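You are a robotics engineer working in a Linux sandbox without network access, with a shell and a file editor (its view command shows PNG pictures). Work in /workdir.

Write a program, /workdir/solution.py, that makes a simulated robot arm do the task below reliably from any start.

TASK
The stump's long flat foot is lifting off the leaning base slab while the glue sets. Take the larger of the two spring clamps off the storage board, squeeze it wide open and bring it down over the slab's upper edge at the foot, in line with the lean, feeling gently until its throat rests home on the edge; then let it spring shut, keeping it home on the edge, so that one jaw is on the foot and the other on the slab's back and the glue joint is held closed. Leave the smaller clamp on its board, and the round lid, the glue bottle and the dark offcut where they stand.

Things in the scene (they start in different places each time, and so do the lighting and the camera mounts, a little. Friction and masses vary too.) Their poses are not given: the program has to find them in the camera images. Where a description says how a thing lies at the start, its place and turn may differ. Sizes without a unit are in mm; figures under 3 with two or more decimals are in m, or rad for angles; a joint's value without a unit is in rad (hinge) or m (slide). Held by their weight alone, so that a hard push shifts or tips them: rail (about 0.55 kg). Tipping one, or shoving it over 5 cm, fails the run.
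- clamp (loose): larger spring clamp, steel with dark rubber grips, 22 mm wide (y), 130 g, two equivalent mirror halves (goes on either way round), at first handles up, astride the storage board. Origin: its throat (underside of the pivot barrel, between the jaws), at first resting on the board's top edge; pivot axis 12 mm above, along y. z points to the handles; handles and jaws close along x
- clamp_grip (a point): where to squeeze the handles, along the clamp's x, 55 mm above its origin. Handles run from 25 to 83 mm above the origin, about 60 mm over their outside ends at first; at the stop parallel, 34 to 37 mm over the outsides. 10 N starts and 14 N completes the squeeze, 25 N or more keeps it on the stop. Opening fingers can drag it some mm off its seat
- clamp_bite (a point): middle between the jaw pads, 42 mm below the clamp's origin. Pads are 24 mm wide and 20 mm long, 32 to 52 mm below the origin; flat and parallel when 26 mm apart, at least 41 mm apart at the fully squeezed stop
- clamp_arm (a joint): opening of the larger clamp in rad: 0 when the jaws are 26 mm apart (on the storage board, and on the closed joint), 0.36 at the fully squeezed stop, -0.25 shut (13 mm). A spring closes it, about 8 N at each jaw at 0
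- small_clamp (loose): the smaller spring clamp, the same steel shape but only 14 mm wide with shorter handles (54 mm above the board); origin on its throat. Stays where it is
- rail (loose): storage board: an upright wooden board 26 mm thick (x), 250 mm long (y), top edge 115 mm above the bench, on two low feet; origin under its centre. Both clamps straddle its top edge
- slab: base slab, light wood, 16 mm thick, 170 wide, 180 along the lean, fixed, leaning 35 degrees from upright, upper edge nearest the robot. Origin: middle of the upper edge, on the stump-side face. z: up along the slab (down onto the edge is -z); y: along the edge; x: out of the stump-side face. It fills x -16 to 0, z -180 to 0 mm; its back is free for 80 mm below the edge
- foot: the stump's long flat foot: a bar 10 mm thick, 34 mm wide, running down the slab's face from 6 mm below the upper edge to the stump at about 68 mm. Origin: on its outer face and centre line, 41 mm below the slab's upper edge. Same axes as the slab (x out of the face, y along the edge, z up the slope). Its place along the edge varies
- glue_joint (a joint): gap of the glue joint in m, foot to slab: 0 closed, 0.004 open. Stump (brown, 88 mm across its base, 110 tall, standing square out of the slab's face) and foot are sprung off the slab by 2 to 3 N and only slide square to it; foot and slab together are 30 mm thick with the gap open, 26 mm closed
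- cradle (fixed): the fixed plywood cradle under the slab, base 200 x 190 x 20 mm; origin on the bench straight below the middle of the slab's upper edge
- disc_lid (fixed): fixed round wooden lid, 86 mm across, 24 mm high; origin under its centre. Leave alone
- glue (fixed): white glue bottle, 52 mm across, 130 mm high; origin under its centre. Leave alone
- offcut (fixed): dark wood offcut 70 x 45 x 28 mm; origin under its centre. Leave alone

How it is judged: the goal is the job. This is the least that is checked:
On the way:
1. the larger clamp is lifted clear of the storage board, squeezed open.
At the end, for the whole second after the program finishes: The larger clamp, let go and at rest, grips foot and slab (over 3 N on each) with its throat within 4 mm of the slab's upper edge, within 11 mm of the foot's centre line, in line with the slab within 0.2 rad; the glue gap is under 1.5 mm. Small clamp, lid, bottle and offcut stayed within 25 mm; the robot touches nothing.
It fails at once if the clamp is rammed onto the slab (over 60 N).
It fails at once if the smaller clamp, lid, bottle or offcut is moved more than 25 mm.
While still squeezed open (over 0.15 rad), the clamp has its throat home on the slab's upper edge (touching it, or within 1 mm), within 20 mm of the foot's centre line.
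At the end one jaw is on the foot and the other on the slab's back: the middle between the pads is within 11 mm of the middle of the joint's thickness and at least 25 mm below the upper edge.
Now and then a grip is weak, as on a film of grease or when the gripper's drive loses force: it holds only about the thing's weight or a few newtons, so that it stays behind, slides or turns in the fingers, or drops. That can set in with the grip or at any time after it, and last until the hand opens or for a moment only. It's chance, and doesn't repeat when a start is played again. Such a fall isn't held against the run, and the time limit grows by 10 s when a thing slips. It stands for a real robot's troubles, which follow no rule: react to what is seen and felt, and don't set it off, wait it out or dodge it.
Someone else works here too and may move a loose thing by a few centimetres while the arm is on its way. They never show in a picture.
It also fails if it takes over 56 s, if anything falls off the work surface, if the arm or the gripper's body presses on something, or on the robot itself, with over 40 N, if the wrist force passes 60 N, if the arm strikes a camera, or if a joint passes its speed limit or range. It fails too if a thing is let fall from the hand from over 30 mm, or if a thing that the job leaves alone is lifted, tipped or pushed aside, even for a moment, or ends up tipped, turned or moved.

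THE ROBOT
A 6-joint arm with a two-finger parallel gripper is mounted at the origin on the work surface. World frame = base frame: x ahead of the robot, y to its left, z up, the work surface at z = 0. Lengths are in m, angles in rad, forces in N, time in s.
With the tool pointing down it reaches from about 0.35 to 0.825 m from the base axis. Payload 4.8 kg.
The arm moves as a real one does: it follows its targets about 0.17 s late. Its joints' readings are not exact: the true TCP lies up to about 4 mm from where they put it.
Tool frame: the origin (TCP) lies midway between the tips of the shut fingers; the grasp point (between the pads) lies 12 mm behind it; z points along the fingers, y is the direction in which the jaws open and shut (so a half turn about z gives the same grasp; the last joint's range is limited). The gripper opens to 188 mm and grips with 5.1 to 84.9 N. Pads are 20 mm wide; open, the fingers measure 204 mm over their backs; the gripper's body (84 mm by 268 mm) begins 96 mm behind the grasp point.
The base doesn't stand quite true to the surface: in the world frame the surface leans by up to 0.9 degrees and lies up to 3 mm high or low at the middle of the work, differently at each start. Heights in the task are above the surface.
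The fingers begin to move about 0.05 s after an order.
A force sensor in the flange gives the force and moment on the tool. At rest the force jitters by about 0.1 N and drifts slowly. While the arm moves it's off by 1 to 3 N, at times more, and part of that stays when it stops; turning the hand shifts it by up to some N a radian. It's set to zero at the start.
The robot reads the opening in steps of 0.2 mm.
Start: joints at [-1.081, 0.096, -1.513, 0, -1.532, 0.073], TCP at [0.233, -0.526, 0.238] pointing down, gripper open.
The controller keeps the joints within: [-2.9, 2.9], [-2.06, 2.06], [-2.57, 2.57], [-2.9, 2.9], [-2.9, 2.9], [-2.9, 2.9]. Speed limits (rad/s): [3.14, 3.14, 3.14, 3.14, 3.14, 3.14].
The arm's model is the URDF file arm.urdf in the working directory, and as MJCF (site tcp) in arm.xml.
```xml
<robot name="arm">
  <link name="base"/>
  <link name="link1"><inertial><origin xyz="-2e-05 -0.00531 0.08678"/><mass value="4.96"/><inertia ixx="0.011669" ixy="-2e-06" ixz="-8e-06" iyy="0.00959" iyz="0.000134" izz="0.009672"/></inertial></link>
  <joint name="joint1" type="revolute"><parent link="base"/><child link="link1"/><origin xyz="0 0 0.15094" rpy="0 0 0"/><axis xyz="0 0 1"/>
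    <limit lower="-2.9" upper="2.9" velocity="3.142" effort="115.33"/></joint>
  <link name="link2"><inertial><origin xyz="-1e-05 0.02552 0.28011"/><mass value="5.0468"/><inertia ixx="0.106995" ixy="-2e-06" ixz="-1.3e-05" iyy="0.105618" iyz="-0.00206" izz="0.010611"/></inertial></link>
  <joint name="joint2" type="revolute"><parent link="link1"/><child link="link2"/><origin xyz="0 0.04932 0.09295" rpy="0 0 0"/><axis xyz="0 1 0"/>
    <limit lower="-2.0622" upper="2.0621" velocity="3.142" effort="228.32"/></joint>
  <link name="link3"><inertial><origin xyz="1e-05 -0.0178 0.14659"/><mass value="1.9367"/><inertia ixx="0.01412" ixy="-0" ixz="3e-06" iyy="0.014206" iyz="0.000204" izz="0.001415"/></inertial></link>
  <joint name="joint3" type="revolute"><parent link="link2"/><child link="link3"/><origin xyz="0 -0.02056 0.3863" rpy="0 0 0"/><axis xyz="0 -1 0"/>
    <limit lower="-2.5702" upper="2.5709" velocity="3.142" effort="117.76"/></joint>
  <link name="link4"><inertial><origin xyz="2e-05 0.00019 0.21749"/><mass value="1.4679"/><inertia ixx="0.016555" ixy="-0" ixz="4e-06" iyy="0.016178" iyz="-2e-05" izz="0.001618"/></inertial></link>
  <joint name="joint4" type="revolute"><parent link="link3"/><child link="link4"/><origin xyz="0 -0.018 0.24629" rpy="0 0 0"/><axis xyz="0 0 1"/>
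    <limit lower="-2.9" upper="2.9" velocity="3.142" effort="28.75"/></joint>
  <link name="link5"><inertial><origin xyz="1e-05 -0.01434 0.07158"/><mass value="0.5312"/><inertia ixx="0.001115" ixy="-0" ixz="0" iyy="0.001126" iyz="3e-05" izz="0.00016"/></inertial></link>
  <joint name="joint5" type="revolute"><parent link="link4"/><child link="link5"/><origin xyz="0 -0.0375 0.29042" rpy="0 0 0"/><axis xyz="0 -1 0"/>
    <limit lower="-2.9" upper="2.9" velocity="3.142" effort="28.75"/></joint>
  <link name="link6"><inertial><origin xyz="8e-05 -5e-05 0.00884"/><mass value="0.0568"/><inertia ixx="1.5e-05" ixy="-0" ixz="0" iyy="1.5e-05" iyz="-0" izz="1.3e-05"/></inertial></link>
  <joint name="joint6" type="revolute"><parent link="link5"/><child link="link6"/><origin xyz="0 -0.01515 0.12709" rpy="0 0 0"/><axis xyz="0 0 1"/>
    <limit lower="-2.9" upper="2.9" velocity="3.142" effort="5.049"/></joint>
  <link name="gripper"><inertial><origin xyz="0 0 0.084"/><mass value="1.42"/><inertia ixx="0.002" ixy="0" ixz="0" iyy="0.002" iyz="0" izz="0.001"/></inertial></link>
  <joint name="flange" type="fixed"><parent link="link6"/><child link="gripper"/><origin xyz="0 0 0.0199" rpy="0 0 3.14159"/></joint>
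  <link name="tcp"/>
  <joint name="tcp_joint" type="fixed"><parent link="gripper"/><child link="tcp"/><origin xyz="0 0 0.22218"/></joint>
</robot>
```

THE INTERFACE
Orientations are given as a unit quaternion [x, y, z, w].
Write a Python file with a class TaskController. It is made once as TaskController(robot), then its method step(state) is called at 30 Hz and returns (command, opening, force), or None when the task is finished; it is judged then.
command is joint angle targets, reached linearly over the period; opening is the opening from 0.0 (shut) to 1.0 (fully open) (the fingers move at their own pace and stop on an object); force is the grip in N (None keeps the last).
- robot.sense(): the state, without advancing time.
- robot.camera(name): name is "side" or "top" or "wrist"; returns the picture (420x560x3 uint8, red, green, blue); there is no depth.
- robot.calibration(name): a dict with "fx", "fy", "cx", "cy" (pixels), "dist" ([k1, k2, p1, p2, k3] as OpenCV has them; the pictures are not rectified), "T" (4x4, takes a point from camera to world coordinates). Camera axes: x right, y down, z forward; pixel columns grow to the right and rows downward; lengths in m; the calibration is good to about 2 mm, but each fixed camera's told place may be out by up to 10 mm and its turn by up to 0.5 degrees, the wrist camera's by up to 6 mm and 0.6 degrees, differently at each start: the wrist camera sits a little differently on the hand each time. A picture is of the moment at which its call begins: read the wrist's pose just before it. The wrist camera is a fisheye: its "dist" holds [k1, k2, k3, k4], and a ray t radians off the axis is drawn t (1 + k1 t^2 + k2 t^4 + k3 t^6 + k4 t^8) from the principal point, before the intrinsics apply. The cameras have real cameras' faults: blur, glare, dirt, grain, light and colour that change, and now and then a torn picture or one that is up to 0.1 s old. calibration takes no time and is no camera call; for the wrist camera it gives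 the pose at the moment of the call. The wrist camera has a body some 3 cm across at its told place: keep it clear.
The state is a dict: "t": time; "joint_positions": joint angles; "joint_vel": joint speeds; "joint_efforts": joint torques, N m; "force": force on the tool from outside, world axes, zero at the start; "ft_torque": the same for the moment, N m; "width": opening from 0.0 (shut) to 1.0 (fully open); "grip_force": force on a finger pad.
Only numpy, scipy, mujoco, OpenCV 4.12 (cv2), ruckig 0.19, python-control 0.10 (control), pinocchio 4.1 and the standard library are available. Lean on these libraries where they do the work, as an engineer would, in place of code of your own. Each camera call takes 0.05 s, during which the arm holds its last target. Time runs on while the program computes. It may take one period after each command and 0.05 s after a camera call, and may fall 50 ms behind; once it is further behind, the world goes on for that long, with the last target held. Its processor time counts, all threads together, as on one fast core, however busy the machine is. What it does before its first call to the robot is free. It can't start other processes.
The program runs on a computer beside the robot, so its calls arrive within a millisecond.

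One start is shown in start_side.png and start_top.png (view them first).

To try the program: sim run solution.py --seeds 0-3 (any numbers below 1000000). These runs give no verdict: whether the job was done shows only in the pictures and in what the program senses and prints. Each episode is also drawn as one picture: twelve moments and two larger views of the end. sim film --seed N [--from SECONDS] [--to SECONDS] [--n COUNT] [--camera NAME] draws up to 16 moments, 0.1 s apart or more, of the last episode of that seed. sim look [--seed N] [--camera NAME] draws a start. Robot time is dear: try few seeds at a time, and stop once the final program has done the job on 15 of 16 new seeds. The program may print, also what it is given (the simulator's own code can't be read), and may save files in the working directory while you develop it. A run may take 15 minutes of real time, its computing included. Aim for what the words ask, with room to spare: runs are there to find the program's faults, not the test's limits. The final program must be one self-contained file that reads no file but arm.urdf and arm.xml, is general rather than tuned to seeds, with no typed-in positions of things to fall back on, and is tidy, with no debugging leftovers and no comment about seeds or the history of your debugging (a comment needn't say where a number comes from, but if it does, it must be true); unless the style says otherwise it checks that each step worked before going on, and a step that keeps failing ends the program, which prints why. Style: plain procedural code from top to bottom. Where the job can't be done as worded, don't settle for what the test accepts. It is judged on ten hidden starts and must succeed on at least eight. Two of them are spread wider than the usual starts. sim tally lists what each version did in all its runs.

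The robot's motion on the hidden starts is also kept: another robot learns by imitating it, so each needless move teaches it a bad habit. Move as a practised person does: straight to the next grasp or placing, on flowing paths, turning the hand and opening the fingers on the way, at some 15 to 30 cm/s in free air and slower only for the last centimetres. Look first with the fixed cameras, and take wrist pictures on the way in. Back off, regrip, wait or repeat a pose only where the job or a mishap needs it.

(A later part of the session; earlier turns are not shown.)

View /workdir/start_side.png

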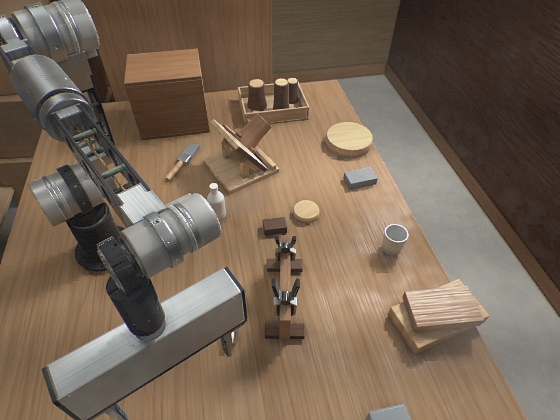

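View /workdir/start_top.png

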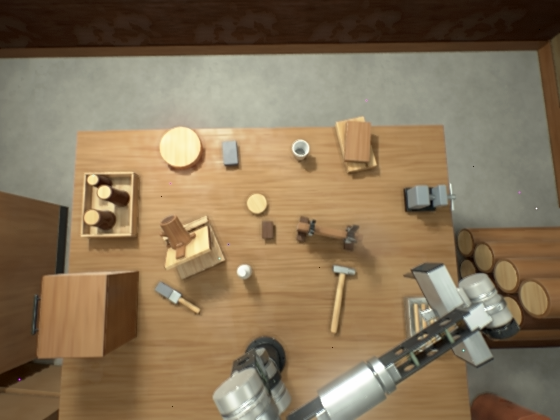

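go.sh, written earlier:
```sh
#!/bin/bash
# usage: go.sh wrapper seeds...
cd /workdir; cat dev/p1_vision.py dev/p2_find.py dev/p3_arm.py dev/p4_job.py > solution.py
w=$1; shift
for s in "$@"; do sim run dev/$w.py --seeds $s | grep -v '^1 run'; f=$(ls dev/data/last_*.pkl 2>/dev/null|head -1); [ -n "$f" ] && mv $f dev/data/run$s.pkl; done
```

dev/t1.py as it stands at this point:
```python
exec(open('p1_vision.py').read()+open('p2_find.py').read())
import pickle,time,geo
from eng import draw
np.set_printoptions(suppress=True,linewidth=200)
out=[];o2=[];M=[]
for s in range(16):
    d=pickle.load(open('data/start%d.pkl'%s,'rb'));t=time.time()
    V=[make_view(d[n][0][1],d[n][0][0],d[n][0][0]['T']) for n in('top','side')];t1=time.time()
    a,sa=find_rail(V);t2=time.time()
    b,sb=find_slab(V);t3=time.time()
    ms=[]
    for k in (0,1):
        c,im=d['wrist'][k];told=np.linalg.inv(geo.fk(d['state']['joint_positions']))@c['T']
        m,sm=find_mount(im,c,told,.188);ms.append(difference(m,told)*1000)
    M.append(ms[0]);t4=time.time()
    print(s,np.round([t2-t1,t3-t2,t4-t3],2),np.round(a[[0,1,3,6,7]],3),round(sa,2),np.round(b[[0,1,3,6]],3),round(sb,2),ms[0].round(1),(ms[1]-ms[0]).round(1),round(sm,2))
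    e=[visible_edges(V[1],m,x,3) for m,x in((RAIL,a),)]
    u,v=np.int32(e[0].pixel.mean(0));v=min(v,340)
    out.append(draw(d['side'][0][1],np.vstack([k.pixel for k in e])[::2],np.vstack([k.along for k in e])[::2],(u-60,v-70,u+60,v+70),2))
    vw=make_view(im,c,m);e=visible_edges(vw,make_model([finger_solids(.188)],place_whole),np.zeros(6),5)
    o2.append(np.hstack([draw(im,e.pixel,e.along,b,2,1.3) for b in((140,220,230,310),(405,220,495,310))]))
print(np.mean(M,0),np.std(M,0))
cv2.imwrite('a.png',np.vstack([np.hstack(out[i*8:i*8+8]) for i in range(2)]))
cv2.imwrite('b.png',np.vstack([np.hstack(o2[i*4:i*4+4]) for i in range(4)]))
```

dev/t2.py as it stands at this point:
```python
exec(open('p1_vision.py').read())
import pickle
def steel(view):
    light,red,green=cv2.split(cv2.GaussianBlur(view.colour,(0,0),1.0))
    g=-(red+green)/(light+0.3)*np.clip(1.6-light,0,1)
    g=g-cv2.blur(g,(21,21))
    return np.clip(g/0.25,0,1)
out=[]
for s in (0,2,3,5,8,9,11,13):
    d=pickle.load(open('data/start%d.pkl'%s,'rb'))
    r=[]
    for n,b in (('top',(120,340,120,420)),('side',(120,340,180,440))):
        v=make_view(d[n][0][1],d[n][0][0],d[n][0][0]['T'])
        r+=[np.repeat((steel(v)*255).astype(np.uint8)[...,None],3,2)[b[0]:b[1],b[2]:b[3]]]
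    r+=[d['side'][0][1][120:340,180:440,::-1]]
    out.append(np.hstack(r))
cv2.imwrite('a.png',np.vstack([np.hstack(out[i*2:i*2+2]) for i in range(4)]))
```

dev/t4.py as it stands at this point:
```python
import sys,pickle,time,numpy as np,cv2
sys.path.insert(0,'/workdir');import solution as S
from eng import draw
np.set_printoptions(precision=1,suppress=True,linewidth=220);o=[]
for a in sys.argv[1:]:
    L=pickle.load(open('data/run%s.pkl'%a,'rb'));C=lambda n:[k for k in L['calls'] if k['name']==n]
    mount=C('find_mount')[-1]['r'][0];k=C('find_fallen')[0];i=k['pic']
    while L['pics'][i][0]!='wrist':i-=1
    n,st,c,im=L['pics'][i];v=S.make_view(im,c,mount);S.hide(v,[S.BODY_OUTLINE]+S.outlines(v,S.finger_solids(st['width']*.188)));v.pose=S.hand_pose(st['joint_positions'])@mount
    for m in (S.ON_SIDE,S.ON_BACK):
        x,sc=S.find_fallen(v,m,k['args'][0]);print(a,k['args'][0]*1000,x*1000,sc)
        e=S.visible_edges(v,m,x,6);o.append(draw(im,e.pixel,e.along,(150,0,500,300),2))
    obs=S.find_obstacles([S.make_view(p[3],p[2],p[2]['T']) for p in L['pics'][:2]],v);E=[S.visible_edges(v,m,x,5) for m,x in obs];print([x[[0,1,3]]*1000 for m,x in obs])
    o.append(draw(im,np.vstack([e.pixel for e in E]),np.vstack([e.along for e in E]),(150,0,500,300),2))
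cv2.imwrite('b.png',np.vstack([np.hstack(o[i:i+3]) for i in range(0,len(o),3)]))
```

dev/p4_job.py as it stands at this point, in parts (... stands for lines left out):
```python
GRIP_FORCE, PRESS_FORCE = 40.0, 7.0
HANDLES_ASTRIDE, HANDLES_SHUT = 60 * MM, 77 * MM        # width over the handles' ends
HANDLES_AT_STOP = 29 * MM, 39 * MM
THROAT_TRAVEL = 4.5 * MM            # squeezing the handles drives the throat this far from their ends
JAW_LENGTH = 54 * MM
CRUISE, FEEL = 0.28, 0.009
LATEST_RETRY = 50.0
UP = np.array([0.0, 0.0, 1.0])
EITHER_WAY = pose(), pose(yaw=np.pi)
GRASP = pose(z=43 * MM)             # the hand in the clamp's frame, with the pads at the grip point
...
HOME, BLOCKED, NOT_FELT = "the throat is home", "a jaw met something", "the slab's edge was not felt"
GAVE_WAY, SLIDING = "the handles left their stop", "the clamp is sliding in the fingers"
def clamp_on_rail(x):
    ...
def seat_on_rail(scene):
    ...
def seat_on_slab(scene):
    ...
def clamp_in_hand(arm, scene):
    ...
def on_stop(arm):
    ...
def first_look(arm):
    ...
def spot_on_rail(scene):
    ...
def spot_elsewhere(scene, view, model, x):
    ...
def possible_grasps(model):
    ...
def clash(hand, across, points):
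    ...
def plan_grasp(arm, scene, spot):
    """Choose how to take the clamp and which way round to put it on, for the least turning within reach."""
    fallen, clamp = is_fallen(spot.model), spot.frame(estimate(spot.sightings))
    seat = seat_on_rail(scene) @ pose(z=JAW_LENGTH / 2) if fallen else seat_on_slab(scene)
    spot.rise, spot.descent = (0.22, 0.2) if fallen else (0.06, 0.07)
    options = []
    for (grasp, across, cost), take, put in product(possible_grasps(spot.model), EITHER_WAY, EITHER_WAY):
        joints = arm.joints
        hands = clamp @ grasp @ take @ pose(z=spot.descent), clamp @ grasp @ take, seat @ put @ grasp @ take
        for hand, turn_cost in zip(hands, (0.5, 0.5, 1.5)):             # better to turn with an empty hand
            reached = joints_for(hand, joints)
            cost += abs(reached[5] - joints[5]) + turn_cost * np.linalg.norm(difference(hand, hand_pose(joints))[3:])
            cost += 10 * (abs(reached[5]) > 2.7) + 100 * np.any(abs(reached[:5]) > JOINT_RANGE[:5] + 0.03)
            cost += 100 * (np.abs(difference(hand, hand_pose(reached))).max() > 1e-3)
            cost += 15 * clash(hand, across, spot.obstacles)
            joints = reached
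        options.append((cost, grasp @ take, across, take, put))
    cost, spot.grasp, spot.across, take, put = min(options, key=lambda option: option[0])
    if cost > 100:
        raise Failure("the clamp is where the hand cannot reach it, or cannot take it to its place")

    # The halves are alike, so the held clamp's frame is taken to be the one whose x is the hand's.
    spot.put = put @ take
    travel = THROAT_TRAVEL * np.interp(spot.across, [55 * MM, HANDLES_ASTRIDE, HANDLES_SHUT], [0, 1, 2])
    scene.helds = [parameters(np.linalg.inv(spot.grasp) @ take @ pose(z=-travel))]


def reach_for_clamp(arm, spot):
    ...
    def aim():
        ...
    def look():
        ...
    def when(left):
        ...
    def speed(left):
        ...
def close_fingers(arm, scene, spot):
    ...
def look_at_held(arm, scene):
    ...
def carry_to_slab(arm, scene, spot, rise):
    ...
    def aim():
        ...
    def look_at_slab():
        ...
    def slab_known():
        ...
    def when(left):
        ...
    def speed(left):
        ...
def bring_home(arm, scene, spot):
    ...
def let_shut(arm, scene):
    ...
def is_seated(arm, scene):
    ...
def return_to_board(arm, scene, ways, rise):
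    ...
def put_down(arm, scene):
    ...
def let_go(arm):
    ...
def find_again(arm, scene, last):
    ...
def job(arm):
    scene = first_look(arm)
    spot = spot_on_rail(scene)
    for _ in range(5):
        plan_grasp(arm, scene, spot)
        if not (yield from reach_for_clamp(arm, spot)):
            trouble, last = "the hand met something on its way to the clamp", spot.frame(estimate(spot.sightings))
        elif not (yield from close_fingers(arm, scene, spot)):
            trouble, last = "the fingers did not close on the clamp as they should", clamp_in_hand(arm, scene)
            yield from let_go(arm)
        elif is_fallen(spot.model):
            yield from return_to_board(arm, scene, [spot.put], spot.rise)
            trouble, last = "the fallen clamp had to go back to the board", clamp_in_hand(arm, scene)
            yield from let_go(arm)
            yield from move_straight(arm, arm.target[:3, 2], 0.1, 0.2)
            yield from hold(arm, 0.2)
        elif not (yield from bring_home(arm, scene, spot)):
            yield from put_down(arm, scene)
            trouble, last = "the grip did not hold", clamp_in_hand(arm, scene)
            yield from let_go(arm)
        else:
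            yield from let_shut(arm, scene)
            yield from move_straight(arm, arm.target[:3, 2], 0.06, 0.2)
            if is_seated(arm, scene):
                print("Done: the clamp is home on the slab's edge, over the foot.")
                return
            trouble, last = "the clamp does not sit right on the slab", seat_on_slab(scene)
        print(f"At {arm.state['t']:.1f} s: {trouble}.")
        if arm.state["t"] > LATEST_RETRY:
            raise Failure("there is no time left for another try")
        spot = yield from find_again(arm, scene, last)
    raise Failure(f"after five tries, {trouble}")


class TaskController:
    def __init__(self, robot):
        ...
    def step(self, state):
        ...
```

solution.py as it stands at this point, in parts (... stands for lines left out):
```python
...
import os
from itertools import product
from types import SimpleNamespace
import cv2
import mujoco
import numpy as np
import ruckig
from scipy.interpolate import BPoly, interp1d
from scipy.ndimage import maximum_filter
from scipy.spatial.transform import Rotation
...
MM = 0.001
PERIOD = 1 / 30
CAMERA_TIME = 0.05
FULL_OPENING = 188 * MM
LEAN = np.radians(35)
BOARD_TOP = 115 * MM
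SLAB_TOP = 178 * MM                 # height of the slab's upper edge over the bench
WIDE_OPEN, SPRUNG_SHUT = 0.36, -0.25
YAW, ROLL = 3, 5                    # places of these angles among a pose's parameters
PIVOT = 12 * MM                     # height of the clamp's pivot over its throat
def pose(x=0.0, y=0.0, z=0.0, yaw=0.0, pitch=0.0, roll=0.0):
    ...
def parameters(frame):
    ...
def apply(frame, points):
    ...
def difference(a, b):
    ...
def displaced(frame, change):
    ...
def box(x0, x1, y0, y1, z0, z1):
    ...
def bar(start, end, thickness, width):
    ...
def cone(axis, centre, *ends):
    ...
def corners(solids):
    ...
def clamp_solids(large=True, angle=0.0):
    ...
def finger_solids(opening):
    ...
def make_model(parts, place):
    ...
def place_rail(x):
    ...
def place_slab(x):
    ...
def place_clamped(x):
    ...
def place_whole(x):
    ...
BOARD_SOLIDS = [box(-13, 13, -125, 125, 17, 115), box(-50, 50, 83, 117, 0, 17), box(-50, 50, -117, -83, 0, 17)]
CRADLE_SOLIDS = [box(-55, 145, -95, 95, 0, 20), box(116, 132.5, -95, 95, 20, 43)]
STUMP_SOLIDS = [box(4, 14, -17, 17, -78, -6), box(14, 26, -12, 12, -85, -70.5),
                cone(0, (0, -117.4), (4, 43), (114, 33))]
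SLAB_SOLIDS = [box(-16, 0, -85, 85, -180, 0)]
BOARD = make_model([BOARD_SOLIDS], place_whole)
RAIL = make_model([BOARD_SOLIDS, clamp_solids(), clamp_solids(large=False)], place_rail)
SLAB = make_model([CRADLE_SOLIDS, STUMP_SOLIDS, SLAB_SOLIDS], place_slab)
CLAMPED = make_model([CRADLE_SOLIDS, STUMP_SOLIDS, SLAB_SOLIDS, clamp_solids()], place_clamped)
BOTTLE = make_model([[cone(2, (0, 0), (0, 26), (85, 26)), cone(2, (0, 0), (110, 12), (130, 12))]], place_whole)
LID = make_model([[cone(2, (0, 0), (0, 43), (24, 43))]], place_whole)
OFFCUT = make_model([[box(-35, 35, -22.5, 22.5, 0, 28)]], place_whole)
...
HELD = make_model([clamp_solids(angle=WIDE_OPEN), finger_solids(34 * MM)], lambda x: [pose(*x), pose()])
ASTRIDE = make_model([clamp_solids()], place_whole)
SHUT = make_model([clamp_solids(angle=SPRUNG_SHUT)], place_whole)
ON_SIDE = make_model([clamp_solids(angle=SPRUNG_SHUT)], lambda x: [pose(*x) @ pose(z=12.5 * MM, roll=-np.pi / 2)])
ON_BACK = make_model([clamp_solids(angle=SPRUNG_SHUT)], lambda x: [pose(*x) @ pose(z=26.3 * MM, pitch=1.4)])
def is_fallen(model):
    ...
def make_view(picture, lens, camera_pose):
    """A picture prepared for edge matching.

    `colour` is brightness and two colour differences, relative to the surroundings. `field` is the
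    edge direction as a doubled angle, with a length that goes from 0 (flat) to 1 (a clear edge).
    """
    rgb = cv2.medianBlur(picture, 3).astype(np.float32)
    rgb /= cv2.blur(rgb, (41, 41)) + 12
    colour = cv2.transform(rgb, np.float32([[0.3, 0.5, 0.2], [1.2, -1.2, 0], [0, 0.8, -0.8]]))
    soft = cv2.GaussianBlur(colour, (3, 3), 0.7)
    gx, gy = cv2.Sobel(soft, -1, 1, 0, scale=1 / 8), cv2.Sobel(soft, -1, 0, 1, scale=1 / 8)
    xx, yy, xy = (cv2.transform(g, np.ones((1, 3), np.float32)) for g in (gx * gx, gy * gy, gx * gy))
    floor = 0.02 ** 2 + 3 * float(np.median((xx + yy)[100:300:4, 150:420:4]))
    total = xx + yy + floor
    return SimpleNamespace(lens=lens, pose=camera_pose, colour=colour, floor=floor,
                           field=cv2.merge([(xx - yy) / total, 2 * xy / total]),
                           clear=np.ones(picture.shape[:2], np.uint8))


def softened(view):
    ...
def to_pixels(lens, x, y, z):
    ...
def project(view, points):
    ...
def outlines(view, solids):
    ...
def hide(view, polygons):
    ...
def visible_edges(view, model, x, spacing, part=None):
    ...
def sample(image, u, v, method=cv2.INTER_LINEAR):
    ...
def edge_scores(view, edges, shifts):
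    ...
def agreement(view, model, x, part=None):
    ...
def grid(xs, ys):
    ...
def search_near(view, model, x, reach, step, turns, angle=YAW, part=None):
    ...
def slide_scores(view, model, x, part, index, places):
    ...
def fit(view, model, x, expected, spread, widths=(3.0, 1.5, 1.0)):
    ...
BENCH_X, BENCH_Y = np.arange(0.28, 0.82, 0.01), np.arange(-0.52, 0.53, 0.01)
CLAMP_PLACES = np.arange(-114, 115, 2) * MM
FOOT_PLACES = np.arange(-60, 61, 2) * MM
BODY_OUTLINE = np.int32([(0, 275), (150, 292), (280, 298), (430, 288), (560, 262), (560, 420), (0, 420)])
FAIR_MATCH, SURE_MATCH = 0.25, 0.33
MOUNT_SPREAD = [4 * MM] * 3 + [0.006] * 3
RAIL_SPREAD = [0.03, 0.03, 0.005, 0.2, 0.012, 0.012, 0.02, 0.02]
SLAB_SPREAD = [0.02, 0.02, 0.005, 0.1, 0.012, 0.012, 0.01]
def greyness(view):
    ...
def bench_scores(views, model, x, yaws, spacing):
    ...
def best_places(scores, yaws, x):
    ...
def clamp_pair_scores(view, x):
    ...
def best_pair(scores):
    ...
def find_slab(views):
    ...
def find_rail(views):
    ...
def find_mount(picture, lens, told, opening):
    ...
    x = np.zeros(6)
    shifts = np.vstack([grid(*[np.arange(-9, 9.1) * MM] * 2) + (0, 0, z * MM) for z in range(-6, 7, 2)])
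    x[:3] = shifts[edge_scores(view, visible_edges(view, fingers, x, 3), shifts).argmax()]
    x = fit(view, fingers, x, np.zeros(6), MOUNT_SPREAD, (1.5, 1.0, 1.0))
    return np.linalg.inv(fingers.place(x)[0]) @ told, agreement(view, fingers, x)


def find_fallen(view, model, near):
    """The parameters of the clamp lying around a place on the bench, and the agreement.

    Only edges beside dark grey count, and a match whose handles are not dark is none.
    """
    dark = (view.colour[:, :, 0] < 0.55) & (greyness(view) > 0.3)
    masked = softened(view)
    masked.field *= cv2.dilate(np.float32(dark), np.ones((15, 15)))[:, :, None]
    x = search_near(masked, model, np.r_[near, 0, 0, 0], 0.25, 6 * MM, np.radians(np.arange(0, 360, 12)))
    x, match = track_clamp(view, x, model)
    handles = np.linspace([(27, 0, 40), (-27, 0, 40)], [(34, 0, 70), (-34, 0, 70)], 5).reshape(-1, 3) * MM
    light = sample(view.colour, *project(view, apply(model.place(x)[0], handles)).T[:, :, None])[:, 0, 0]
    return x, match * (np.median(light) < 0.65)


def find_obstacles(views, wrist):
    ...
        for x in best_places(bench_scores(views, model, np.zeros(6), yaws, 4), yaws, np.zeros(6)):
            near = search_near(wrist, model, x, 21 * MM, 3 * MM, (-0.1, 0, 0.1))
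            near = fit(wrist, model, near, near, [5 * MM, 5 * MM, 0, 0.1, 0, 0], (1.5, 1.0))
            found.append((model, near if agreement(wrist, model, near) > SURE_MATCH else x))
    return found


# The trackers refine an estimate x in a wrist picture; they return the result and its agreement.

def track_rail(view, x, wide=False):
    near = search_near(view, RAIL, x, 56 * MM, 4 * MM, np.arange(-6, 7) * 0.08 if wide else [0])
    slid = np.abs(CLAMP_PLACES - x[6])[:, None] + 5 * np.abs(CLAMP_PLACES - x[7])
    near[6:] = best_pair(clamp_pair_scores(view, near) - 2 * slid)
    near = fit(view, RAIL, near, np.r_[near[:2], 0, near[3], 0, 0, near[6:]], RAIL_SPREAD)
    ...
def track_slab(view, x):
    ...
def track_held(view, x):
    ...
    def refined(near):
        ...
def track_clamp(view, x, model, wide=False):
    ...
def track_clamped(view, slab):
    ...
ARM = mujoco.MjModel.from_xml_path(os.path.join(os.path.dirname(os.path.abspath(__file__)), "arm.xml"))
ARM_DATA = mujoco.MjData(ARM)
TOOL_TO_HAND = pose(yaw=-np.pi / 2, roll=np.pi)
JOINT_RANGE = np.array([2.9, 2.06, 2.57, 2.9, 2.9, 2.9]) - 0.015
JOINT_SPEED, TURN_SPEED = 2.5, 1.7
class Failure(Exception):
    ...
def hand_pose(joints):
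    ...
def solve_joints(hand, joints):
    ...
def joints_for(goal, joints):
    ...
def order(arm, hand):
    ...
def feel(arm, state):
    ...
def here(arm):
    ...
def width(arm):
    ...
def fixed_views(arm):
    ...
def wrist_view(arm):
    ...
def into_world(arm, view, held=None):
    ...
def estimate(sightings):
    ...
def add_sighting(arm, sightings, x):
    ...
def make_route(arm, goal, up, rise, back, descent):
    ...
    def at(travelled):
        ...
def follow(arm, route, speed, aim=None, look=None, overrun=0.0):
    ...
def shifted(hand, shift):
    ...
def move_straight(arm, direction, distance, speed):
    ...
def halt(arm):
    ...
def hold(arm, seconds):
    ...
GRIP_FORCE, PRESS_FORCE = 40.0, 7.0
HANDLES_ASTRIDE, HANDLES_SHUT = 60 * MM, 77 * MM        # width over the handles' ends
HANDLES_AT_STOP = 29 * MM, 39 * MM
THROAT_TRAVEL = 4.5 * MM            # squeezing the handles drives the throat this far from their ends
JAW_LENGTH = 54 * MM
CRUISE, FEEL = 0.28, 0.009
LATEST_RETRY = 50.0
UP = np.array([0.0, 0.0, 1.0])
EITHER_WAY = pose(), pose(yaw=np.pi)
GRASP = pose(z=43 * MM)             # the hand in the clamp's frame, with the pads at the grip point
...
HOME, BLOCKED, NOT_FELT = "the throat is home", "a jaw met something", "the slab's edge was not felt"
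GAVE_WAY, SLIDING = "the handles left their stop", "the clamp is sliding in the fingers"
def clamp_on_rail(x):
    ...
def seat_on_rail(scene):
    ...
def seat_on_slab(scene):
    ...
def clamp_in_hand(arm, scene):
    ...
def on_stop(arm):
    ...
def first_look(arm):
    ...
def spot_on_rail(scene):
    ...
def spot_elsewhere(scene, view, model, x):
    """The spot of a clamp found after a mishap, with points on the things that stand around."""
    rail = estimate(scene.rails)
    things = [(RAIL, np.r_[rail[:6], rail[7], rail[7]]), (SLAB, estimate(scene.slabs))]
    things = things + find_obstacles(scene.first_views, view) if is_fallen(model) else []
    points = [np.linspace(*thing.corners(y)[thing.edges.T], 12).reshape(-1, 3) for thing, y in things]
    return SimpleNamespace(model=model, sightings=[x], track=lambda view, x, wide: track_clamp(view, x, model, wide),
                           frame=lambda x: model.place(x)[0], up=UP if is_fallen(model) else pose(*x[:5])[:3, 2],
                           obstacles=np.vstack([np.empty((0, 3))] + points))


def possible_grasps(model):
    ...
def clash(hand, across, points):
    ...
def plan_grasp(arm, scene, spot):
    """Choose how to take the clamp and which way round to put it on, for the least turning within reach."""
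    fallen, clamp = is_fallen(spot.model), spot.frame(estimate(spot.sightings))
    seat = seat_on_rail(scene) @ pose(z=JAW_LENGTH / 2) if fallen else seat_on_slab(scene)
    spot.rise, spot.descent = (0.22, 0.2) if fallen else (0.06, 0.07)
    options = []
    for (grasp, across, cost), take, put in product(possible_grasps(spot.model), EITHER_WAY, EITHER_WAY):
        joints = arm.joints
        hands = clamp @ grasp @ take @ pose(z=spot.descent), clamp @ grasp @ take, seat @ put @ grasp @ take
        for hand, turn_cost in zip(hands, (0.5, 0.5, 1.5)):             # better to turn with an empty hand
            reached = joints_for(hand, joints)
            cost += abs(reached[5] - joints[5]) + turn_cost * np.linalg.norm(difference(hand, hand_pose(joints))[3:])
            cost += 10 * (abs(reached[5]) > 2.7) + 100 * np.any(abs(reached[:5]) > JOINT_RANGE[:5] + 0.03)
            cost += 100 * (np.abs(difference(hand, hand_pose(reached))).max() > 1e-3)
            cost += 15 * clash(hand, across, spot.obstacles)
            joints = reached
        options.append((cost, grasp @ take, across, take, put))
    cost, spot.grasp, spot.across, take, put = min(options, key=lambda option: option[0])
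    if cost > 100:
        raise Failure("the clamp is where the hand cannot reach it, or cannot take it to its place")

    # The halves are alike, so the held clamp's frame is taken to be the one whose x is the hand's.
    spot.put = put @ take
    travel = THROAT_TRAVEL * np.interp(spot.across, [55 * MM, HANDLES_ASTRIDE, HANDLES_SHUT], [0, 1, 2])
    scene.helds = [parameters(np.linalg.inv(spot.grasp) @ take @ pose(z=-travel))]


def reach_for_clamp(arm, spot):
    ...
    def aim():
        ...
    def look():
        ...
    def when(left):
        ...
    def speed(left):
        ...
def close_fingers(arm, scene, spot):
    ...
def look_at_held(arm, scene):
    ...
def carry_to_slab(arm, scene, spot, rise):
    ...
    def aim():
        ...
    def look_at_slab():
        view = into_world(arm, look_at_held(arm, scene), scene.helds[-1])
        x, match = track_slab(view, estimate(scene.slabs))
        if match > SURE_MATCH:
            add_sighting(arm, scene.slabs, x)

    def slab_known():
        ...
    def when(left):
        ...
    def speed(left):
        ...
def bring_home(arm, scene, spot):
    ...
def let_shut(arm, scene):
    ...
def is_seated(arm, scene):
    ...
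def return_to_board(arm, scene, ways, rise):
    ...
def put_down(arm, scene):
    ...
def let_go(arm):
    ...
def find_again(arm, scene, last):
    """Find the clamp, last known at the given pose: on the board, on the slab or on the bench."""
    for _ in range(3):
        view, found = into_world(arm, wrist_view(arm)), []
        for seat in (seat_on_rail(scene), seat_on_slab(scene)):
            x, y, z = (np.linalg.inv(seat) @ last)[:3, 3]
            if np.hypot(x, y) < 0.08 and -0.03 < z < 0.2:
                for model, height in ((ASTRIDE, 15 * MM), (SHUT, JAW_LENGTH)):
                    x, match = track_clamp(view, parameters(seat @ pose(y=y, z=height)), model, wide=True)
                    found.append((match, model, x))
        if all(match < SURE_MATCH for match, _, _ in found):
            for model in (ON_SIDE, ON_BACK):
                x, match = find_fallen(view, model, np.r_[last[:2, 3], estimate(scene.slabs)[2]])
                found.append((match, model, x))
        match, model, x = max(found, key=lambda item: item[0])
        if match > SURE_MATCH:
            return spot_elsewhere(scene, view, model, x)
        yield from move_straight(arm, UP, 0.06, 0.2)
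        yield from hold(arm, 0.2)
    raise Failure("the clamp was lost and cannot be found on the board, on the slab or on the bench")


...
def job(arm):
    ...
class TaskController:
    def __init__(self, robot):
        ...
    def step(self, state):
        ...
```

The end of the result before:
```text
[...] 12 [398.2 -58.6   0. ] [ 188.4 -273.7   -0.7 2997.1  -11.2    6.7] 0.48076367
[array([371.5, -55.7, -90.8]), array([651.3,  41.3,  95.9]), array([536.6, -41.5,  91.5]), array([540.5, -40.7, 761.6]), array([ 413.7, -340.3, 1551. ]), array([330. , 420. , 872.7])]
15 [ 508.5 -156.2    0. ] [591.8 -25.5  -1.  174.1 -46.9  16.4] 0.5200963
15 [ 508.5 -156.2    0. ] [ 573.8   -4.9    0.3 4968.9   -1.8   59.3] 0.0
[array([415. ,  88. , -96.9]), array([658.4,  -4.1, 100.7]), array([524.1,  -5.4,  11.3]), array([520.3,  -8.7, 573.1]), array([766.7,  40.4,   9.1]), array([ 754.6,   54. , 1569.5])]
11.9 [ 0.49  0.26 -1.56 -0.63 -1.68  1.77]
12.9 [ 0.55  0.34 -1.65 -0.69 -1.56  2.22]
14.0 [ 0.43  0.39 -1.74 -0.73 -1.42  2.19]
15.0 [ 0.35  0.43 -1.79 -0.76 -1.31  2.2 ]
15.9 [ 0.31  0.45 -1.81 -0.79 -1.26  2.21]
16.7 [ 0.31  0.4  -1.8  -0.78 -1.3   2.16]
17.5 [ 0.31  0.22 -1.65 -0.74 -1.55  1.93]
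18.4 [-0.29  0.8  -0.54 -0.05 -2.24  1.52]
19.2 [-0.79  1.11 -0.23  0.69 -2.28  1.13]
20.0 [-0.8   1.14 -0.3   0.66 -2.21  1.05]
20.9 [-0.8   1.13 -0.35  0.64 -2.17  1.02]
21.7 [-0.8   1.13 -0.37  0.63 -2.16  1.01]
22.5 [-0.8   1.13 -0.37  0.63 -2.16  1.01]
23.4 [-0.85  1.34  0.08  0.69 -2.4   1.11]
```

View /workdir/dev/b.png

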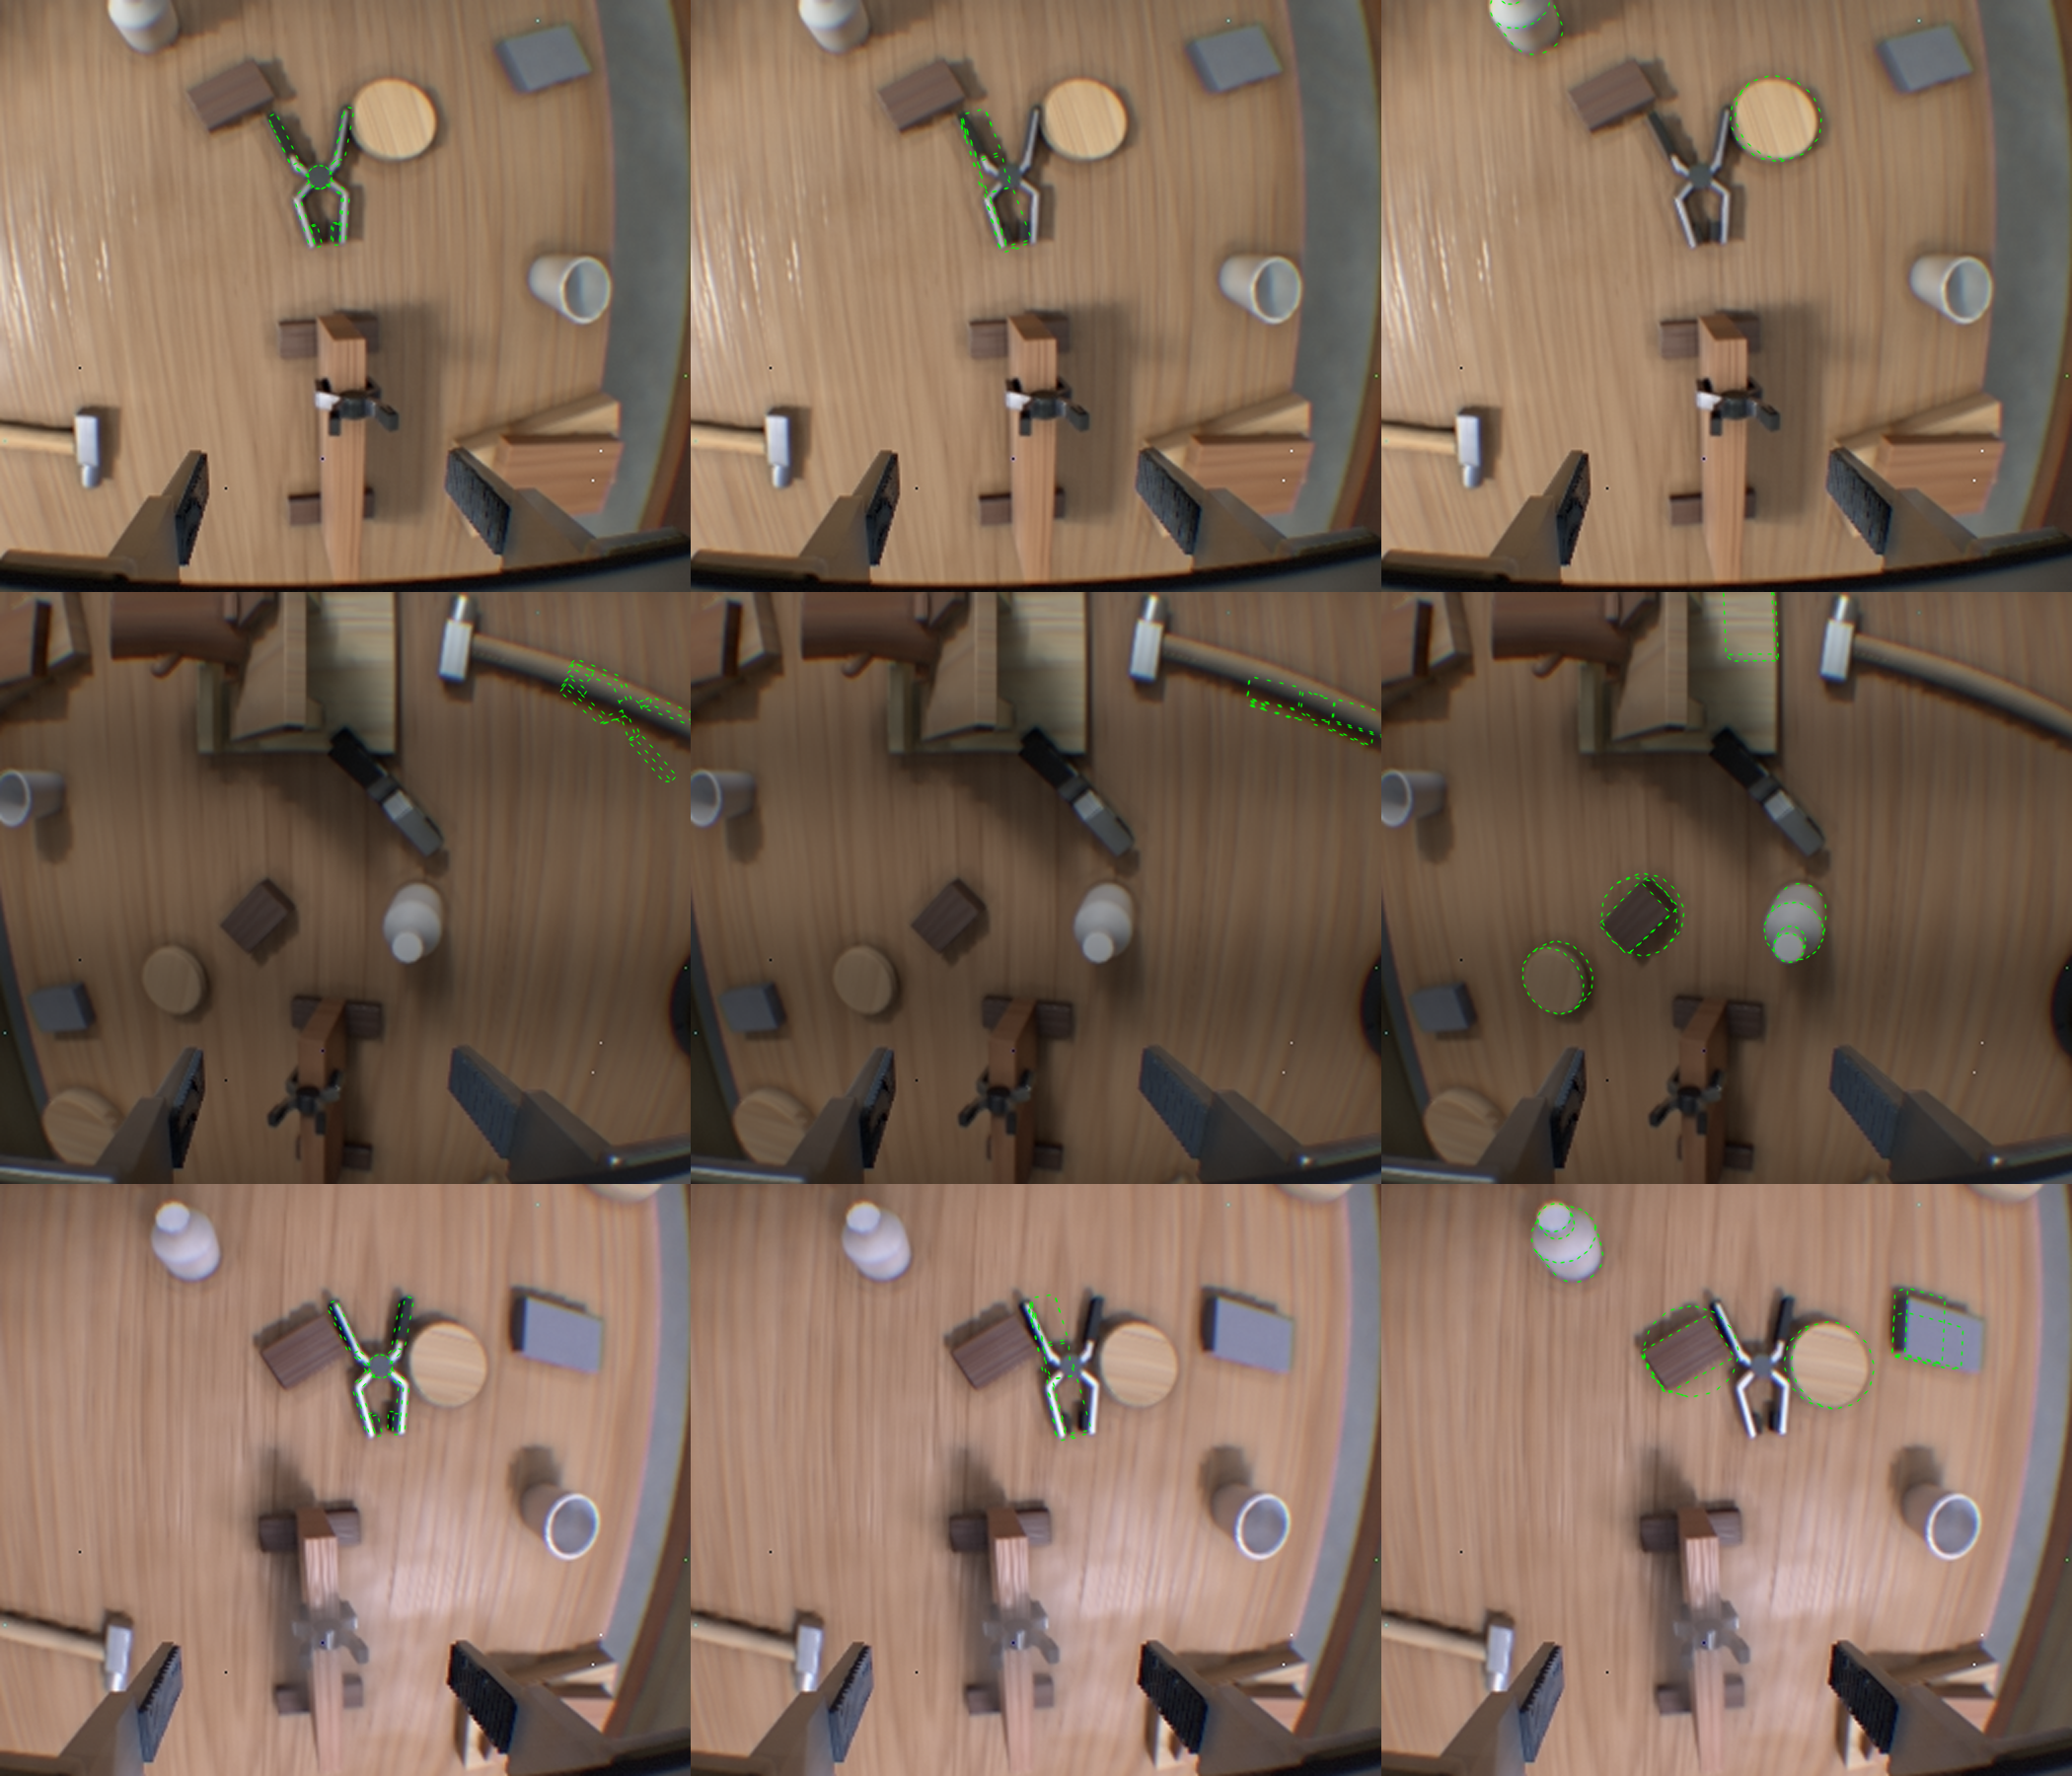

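```bash
cd /workdir/dev; export OMP_NUM_THREADS=1; python3 - <<'E'
s=open('p2_find.py').read()
a=s.index('def find_fallen');b=s.index('# The trackers refine')
s=s[:a]+'''def rubber_map(view):
    """The pixels that are dark and colourless like the clamp's grips; shadows on wood stay brown."""
    rgb = cv2.blur(view.picture, (3, 3)).astype(np.float32) + 3
    light, usable = rgb.sum(2), view.clear > 0
    brown = (rgb[:, :, 0] - rgb[:, :, 2]) / light
    return np.float32(usable & (brown < 0.5 * np.median(brown[usable])) & (light < 0.7 * np.median(light[usable])))


def find_fallen(view, near):
    """The clamp lying on the bench around a place: its model, its parameters and the agreement."""
    rubber, found = rubber_map(view), []
    places = grid(*[np.arange(-0.28, 0.281, 0.01)] * 2) + near
    blobs = sample(cv2.GaussianBlur(rubber, (0, 0), 8), *project(view, places + (0, 0, 0.02)).T.reshape(2, 57, 57))
    blobs *= np.hypot(*places.T[:2]).reshape(57, 57) > 0.2                  # not the robot's own base
    peaks = np.flatnonzero((blobs == maximum_filter(blobs, 9)) & (blobs > 0.05))
    handles = np.linspace([(24, 0, 40), (-24, 0, 40)], [(34, 0, 70), (-34, 0, 70)], 5).reshape(-1, 3) * MM
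    for peak, model in product(peaks[np.argsort(-blobs.flat[peaks])[:3]], (ON_SIDE, ON_BACK)):
        for half in np.radians(np.arange(0, 360, 10)).reshape(2, -1):      # its two ends are much alike
            x = search_near(softened(view), model, np.r_[places[peak], 0, 0, 0], 80 * MM, 5 * MM, half)
            x, match = track_clamp(view, x, model)
            pixels = project(view, apply(model.place(x)[0], handles))
            share = sample(cv2.dilate(rubber, np.ones((5, 5))), *pixels.T[:, :, None]).mean()
            found.append((model, x, match * share * (1.0 if model is ON_SIDE else 0.85)))
    return max(found, key=lambda item: item[2], default=(None, None, 0.0))


def find_obstacles(views, wrist, near):
    """The bottle, the lid and the offcut as (model, parameters): by the wrist picture if near a place."""
    found = []
    for model, yaws in ((BOTTLE, [0.0]), (LID, [0.0]), (OFFCUT, np.radians(np.arange(0, 180, 10)))):
        x = search_near(wrist, model, np.r_[near, 0, 0, 0], 0.15, 4 * MM, yaws)
        x = fit(wrist, model, x, x, [5 * MM, 5 * MM, 0, 0.1, 0, 0], (1.5, 1.0))
        if agreement(wrist, model, x) < 0.45:
            x = best_places(bench_scores(views, model, np.zeros(6), yaws, 4), yaws, np.zeros(6))[0]
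        found.append((model, x))
    return found


'''+s[b:]
open('p2_find.py','w').write(s)
s=open('p1_vision.py').read()
s=s.replace("SimpleNamespace(lens=lens, pose=camera_pose,","SimpleNamespace(picture=picture, lens=lens, pose=camera_pose,")
open('p1_vision.py','w').write(s)
s=open('p4_job.py').read()
s=s.replace("find_obstacles(scene.first_views, view)","find_obstacles(scene.first_views, view, x[:3])")
s=s.replace('''                    x, match = track_clamp(view, parameters(seat @ pose(y=y, z=height)), model, wide=True)
                    found.append((match, model, x))
''','''                    guess = parameters(seat @ pose(y=y, z=height))
                    found.append((model, *track_clamp(view, guess, model, wide=True)))
''')
a=s.index("        if all(match < SURE");b=s.index("        if match > SURE_MATCH:\n            return spot_else")
s=s[:a]+'''        if all(match < 0.4 for _, _, match in found):
            found.append(find_fallen(view, np.r_[last[:2, 3], estimate(scene.slabs)[2]]))
        model, x, match = max(found, key=lambda item: item[2])
'''+s[b:]
s=s.replace('''            cost += 15 * clash''','''            cost += 20 * (reached[2] > -0.9) + 100 * (reached[2] > -0.6)            # the elbow stays bent
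            cost += 15 * clash''')
open('p4_job.py','w').write(s)
s=open('t4.py').read()
a=s.index("    for m in (S.ON");b=s.index("    obs=")
s=s[:a]+'''    t=time.time();m,x,sc=S.find_fallen(v,k['args'][0]);print(a,m is S.ON_SIDE,x*1000,sc,time.time()-t)
    e=S.visible_edges(v,m,x,6);o.append(draw(im,e.pixel,e.along,(150,0,500,300),2));o.append(draw(np.repeat(np.uint8(S.rubber_map(v)*255)[...,None],3,2),[],[],(150,0,500,300),2))
'''+s[b:].replace("[:2]],v)","[:2]],v,x[:3])")
open('t4.py','w').write(s)
E
cat p1_vision.py p2_find.py p3_arm.py p4_job.py > ../solution.py; python3 t4.py 4 12 15; python3 -c "
import cv2;a=cv2.imread('b.png');cv2.imwrite('b.png',cv2.resize(a,None,fx=.6,fy=.6,interpolation=cv2.INTER_AREA))"
```

View /workdir/dev/b.png

```text
4 True [594.  -84.    0.3  53.5 -87.1   0.5] 0.5474125 0.39984130859375
[array([440., 100.,   0.]), array([663.9, -16.8, -12.8]), array([517.6,  13.6, 406.3])]
12 False [ 391.8 -162.1    1.3 5440.7   54.8  -24.2] 0.36210603 0.39884448051452637
[array([371.3, -56. ,  -1.5]), array([650.,  50.,   0.]), array([540.1, -41.2, 737.8])]
15 True [592.6 -25.9  -1.6 173.3 -67.1   4.5] 0.51074284 0.44290757179260254
[array([420.,  90.,   0.]), array([658.8,  -5.4,  -0.3]), array([520. ,   0. , 523.6])]
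```

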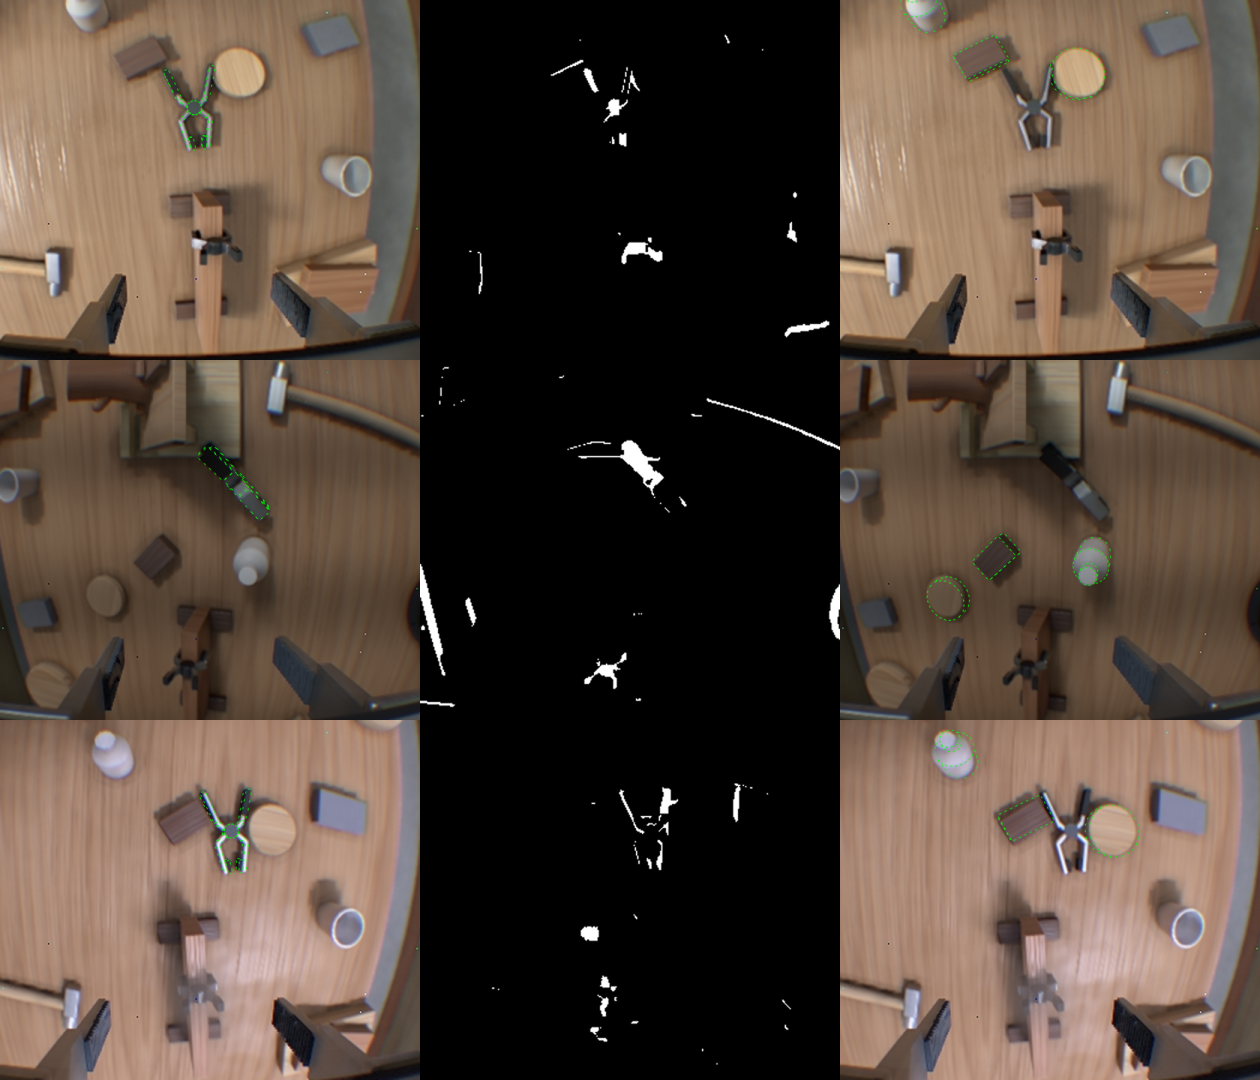

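```bash
cd /workdir/dev; python3 - <<'E'
s=open('p4_job.py').read()
a=s.index("    options = []\n    for (grasp, across");b=s.index("    # The halves are alike")
s=s[:a]+'''    options = []
    for (grasp, across, cost), take, put in product(possible_grasps(spot.model), EITHER_WAY, EITHER_WAY):
        taken, placed, joints = clamp @ grasp @ take, seat @ put @ grasp @ take, arm.joints
        for hand in (taken @ pose(z=spot.descent), taken, placed, placed @ pose(z=0.08)):
            reached, depth = joints_for(hand, joints), clash(hand, across, spot.obstacles)
            missed = np.abs(difference(hand, hand_pose(reached))).max() > 1e-3
            if missed or depth > 6 or np.any(abs(reached[:5]) > JOINT_RANGE[:5] + 0.03):
                break
            turn = np.linalg.norm(difference(hand, hand_pose(joints))[3:])
            cost += abs(reached[5] - joints[5]) + turn * (1.5 if hand is placed else 0.5)   # rather turn empty
            cost += 10 * (abs(reached[5]) > 2.7) + 30 * max(reached[2] + 1.1, 0) + 3 * depth
            joints = reached
        else:
            options.append((cost, grasp @ take, across, take, put))
    if not options:
        raise Failure("the clamp is where the hand cannot reach it, or cannot take it to its place")
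    _, spot.grasp, spot.across, take, put = min(options, key=lambda option: option[0])

'''+s[b:]
s=s.replace("which way round to put it on, for the least turning within reach.\"\"\"","which way round to put it on.\n\n    Turning costs, as do a wrist near its limit, a stretched elbow and coming close to other things.\n    \"\"\"")
s=s.replace("arm.target[:3, 2], 0.1, 0.2)","arm.target[:3, 2], 0.08, 0.2)")
open('p4_job.py','w').write(s)
E
run(){ echo "== $1 $2 $3"; echo $1 $2 $3 > fault.txt; ./go.sh inj $4 | grep -v printed; }; run drop time 1.3 4; run drop time 1.7 12; run drop time 1.5 23
```

```text
== drop time 1.3
seed 4: stopped at 34.33 s: the program stopped with an error, or used up its computing time (34.33 s, 0.89 s of it while the program computed)
  peaks (forces smoothed over 0.04 s; joint_speed as a share of its limit): {'wrist_N': 10.67, 'joint_speed': 0.58}
    Traceback (most recent call last):
      File "/workdir/dev/inj.py", line 7, in step
        c=super().step(st)
      File "/workdir/dev/wrap.py", line 29, in step
        if c is None or (np.linalg.norm(st['force'])>35 and s.n%3==0):save()
                                                                      ~~~~^^
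      File "/workdir/dev/wrap.py", line 21, in save
        pickle.dump(LOG,open('/workdir/dev/data/last_%d.pkl'%os.getpid(),'wb'))
        ~~~~~~~~~~~^^^^^^^^^^^^^^^^^^^^^^^^^^^^^^^^^^^^^^^^^^^^^^^^^^^^^^^^^^^^
    _pickle.PicklingError: Can't pickle <function <lambda> at 0x7f4fb21ba520>: import of module 'sol' failed
    FAULT drop 6.4667 [ 0.5671 -0.2811  0.2967]
    At 6.6 s: the handles left their stop.
    At 8.0 s: the grip did not hold.
    At 21.7 s: the fallen clamp had to go back to the board.
    Done: the clamp is home on the slab's edge, over the foot.
seed 4 drawn, picture: /workdir/pics/film_40_4.png
== drop time 1.7
seed 12: stopped at 24.92 s: the program stopped with an error, or used up its computing time (24.92 s, 1.2 s of it while the program computed)
  peaks (forces smoothed over 0.04 s; joint_speed as a share of its limit): {'wrist_N': 32.15, 'joint_speed': 0.54}
    Traceback (most recent call last):
      File "/workdir/dev/inj.py", line 7, in step
        c=super().step(st)
      File "/workdir/dev/wrap.py", line 29, in step
        if c is None or (np.linalg.norm(st['force'])>35 and s.n%3==0):save()
                                                                      ~~~~^^
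      File "/workdir/dev/wrap.py", line 21, in save
        pickle.dump(LOG,open('/workdir/dev/data/last_%d.pkl'%os.getpid(),'wb'))
        ~~~~~~~~~~~^^^^^^^^^^^^^^^^^^^^^^^^^^^^^^^^^^^^^^^^^^^^^^^^^^^^^^^^^^^^
    _pickle.PicklingError: Can't pickle <function <lambda> at 0x7f9b3caca7a0>: import of module 'sol' failed
    FAULT drop 7.5167 [0.3979 0.0125 0.3214]
    At 7.7 s: the handles left their stop.
    At 9.1 s: the grip did not hold.
    At 22.3 s: the fallen clamp had to go back to the board.
seed 12 drawn, picture: /workdir/pics/film_41_12.png
== drop time 1.5
seed 23: stopped at 35.98 s: the program stopped with an error, or used up its computing time (35.98 s, 0.94 s of it while the program computed)
  peaks (forces smoothed over 0.04 s; joint_speed as a share of its limit): {'wrist_N': 14.8, 'joint_speed': 0.57}
    Traceback (most recent call last):
      File "/workdir/dev/inj.py", line 7, in step
        c=super().step(st)
      File "/workdir/dev/wrap.py", line 29, in step
        if c is None or (np.linalg.norm(st['force'])>35 and s.n%3==0):save()
                                                                      ~~~~^^
      File "/workdir/dev/wrap.py", line 21, in save
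        pickle.dump(LOG,open('/workdir/dev/data/last_%d.pkl'%os.getpid(),'wb'))
        ~~~~~~~~~~~^^^^^^^^^^^^^^^^^^^^^^^^^^^^^^^^^^^^^^^^^^^^^^^^^^^^^^^^^^^^
    _pickle.PicklingError: Can't pickle <function <lambda> at 0x7ff1d880a520>: import of module 'sol' failed
    FAULT drop 6.775 [ 0.46   -0.1021  0.3177]
    At 6.9 s: the handles left their stop.
    At 8.3 s: the grip did not hold.
    At 24.6 s: the fallen clamp had to go back to the board.
    Done: the clamp is home on the slab's edge, over the foot.
seed 23 drawn, picture: /workdir/pics/film_42_23.png
```

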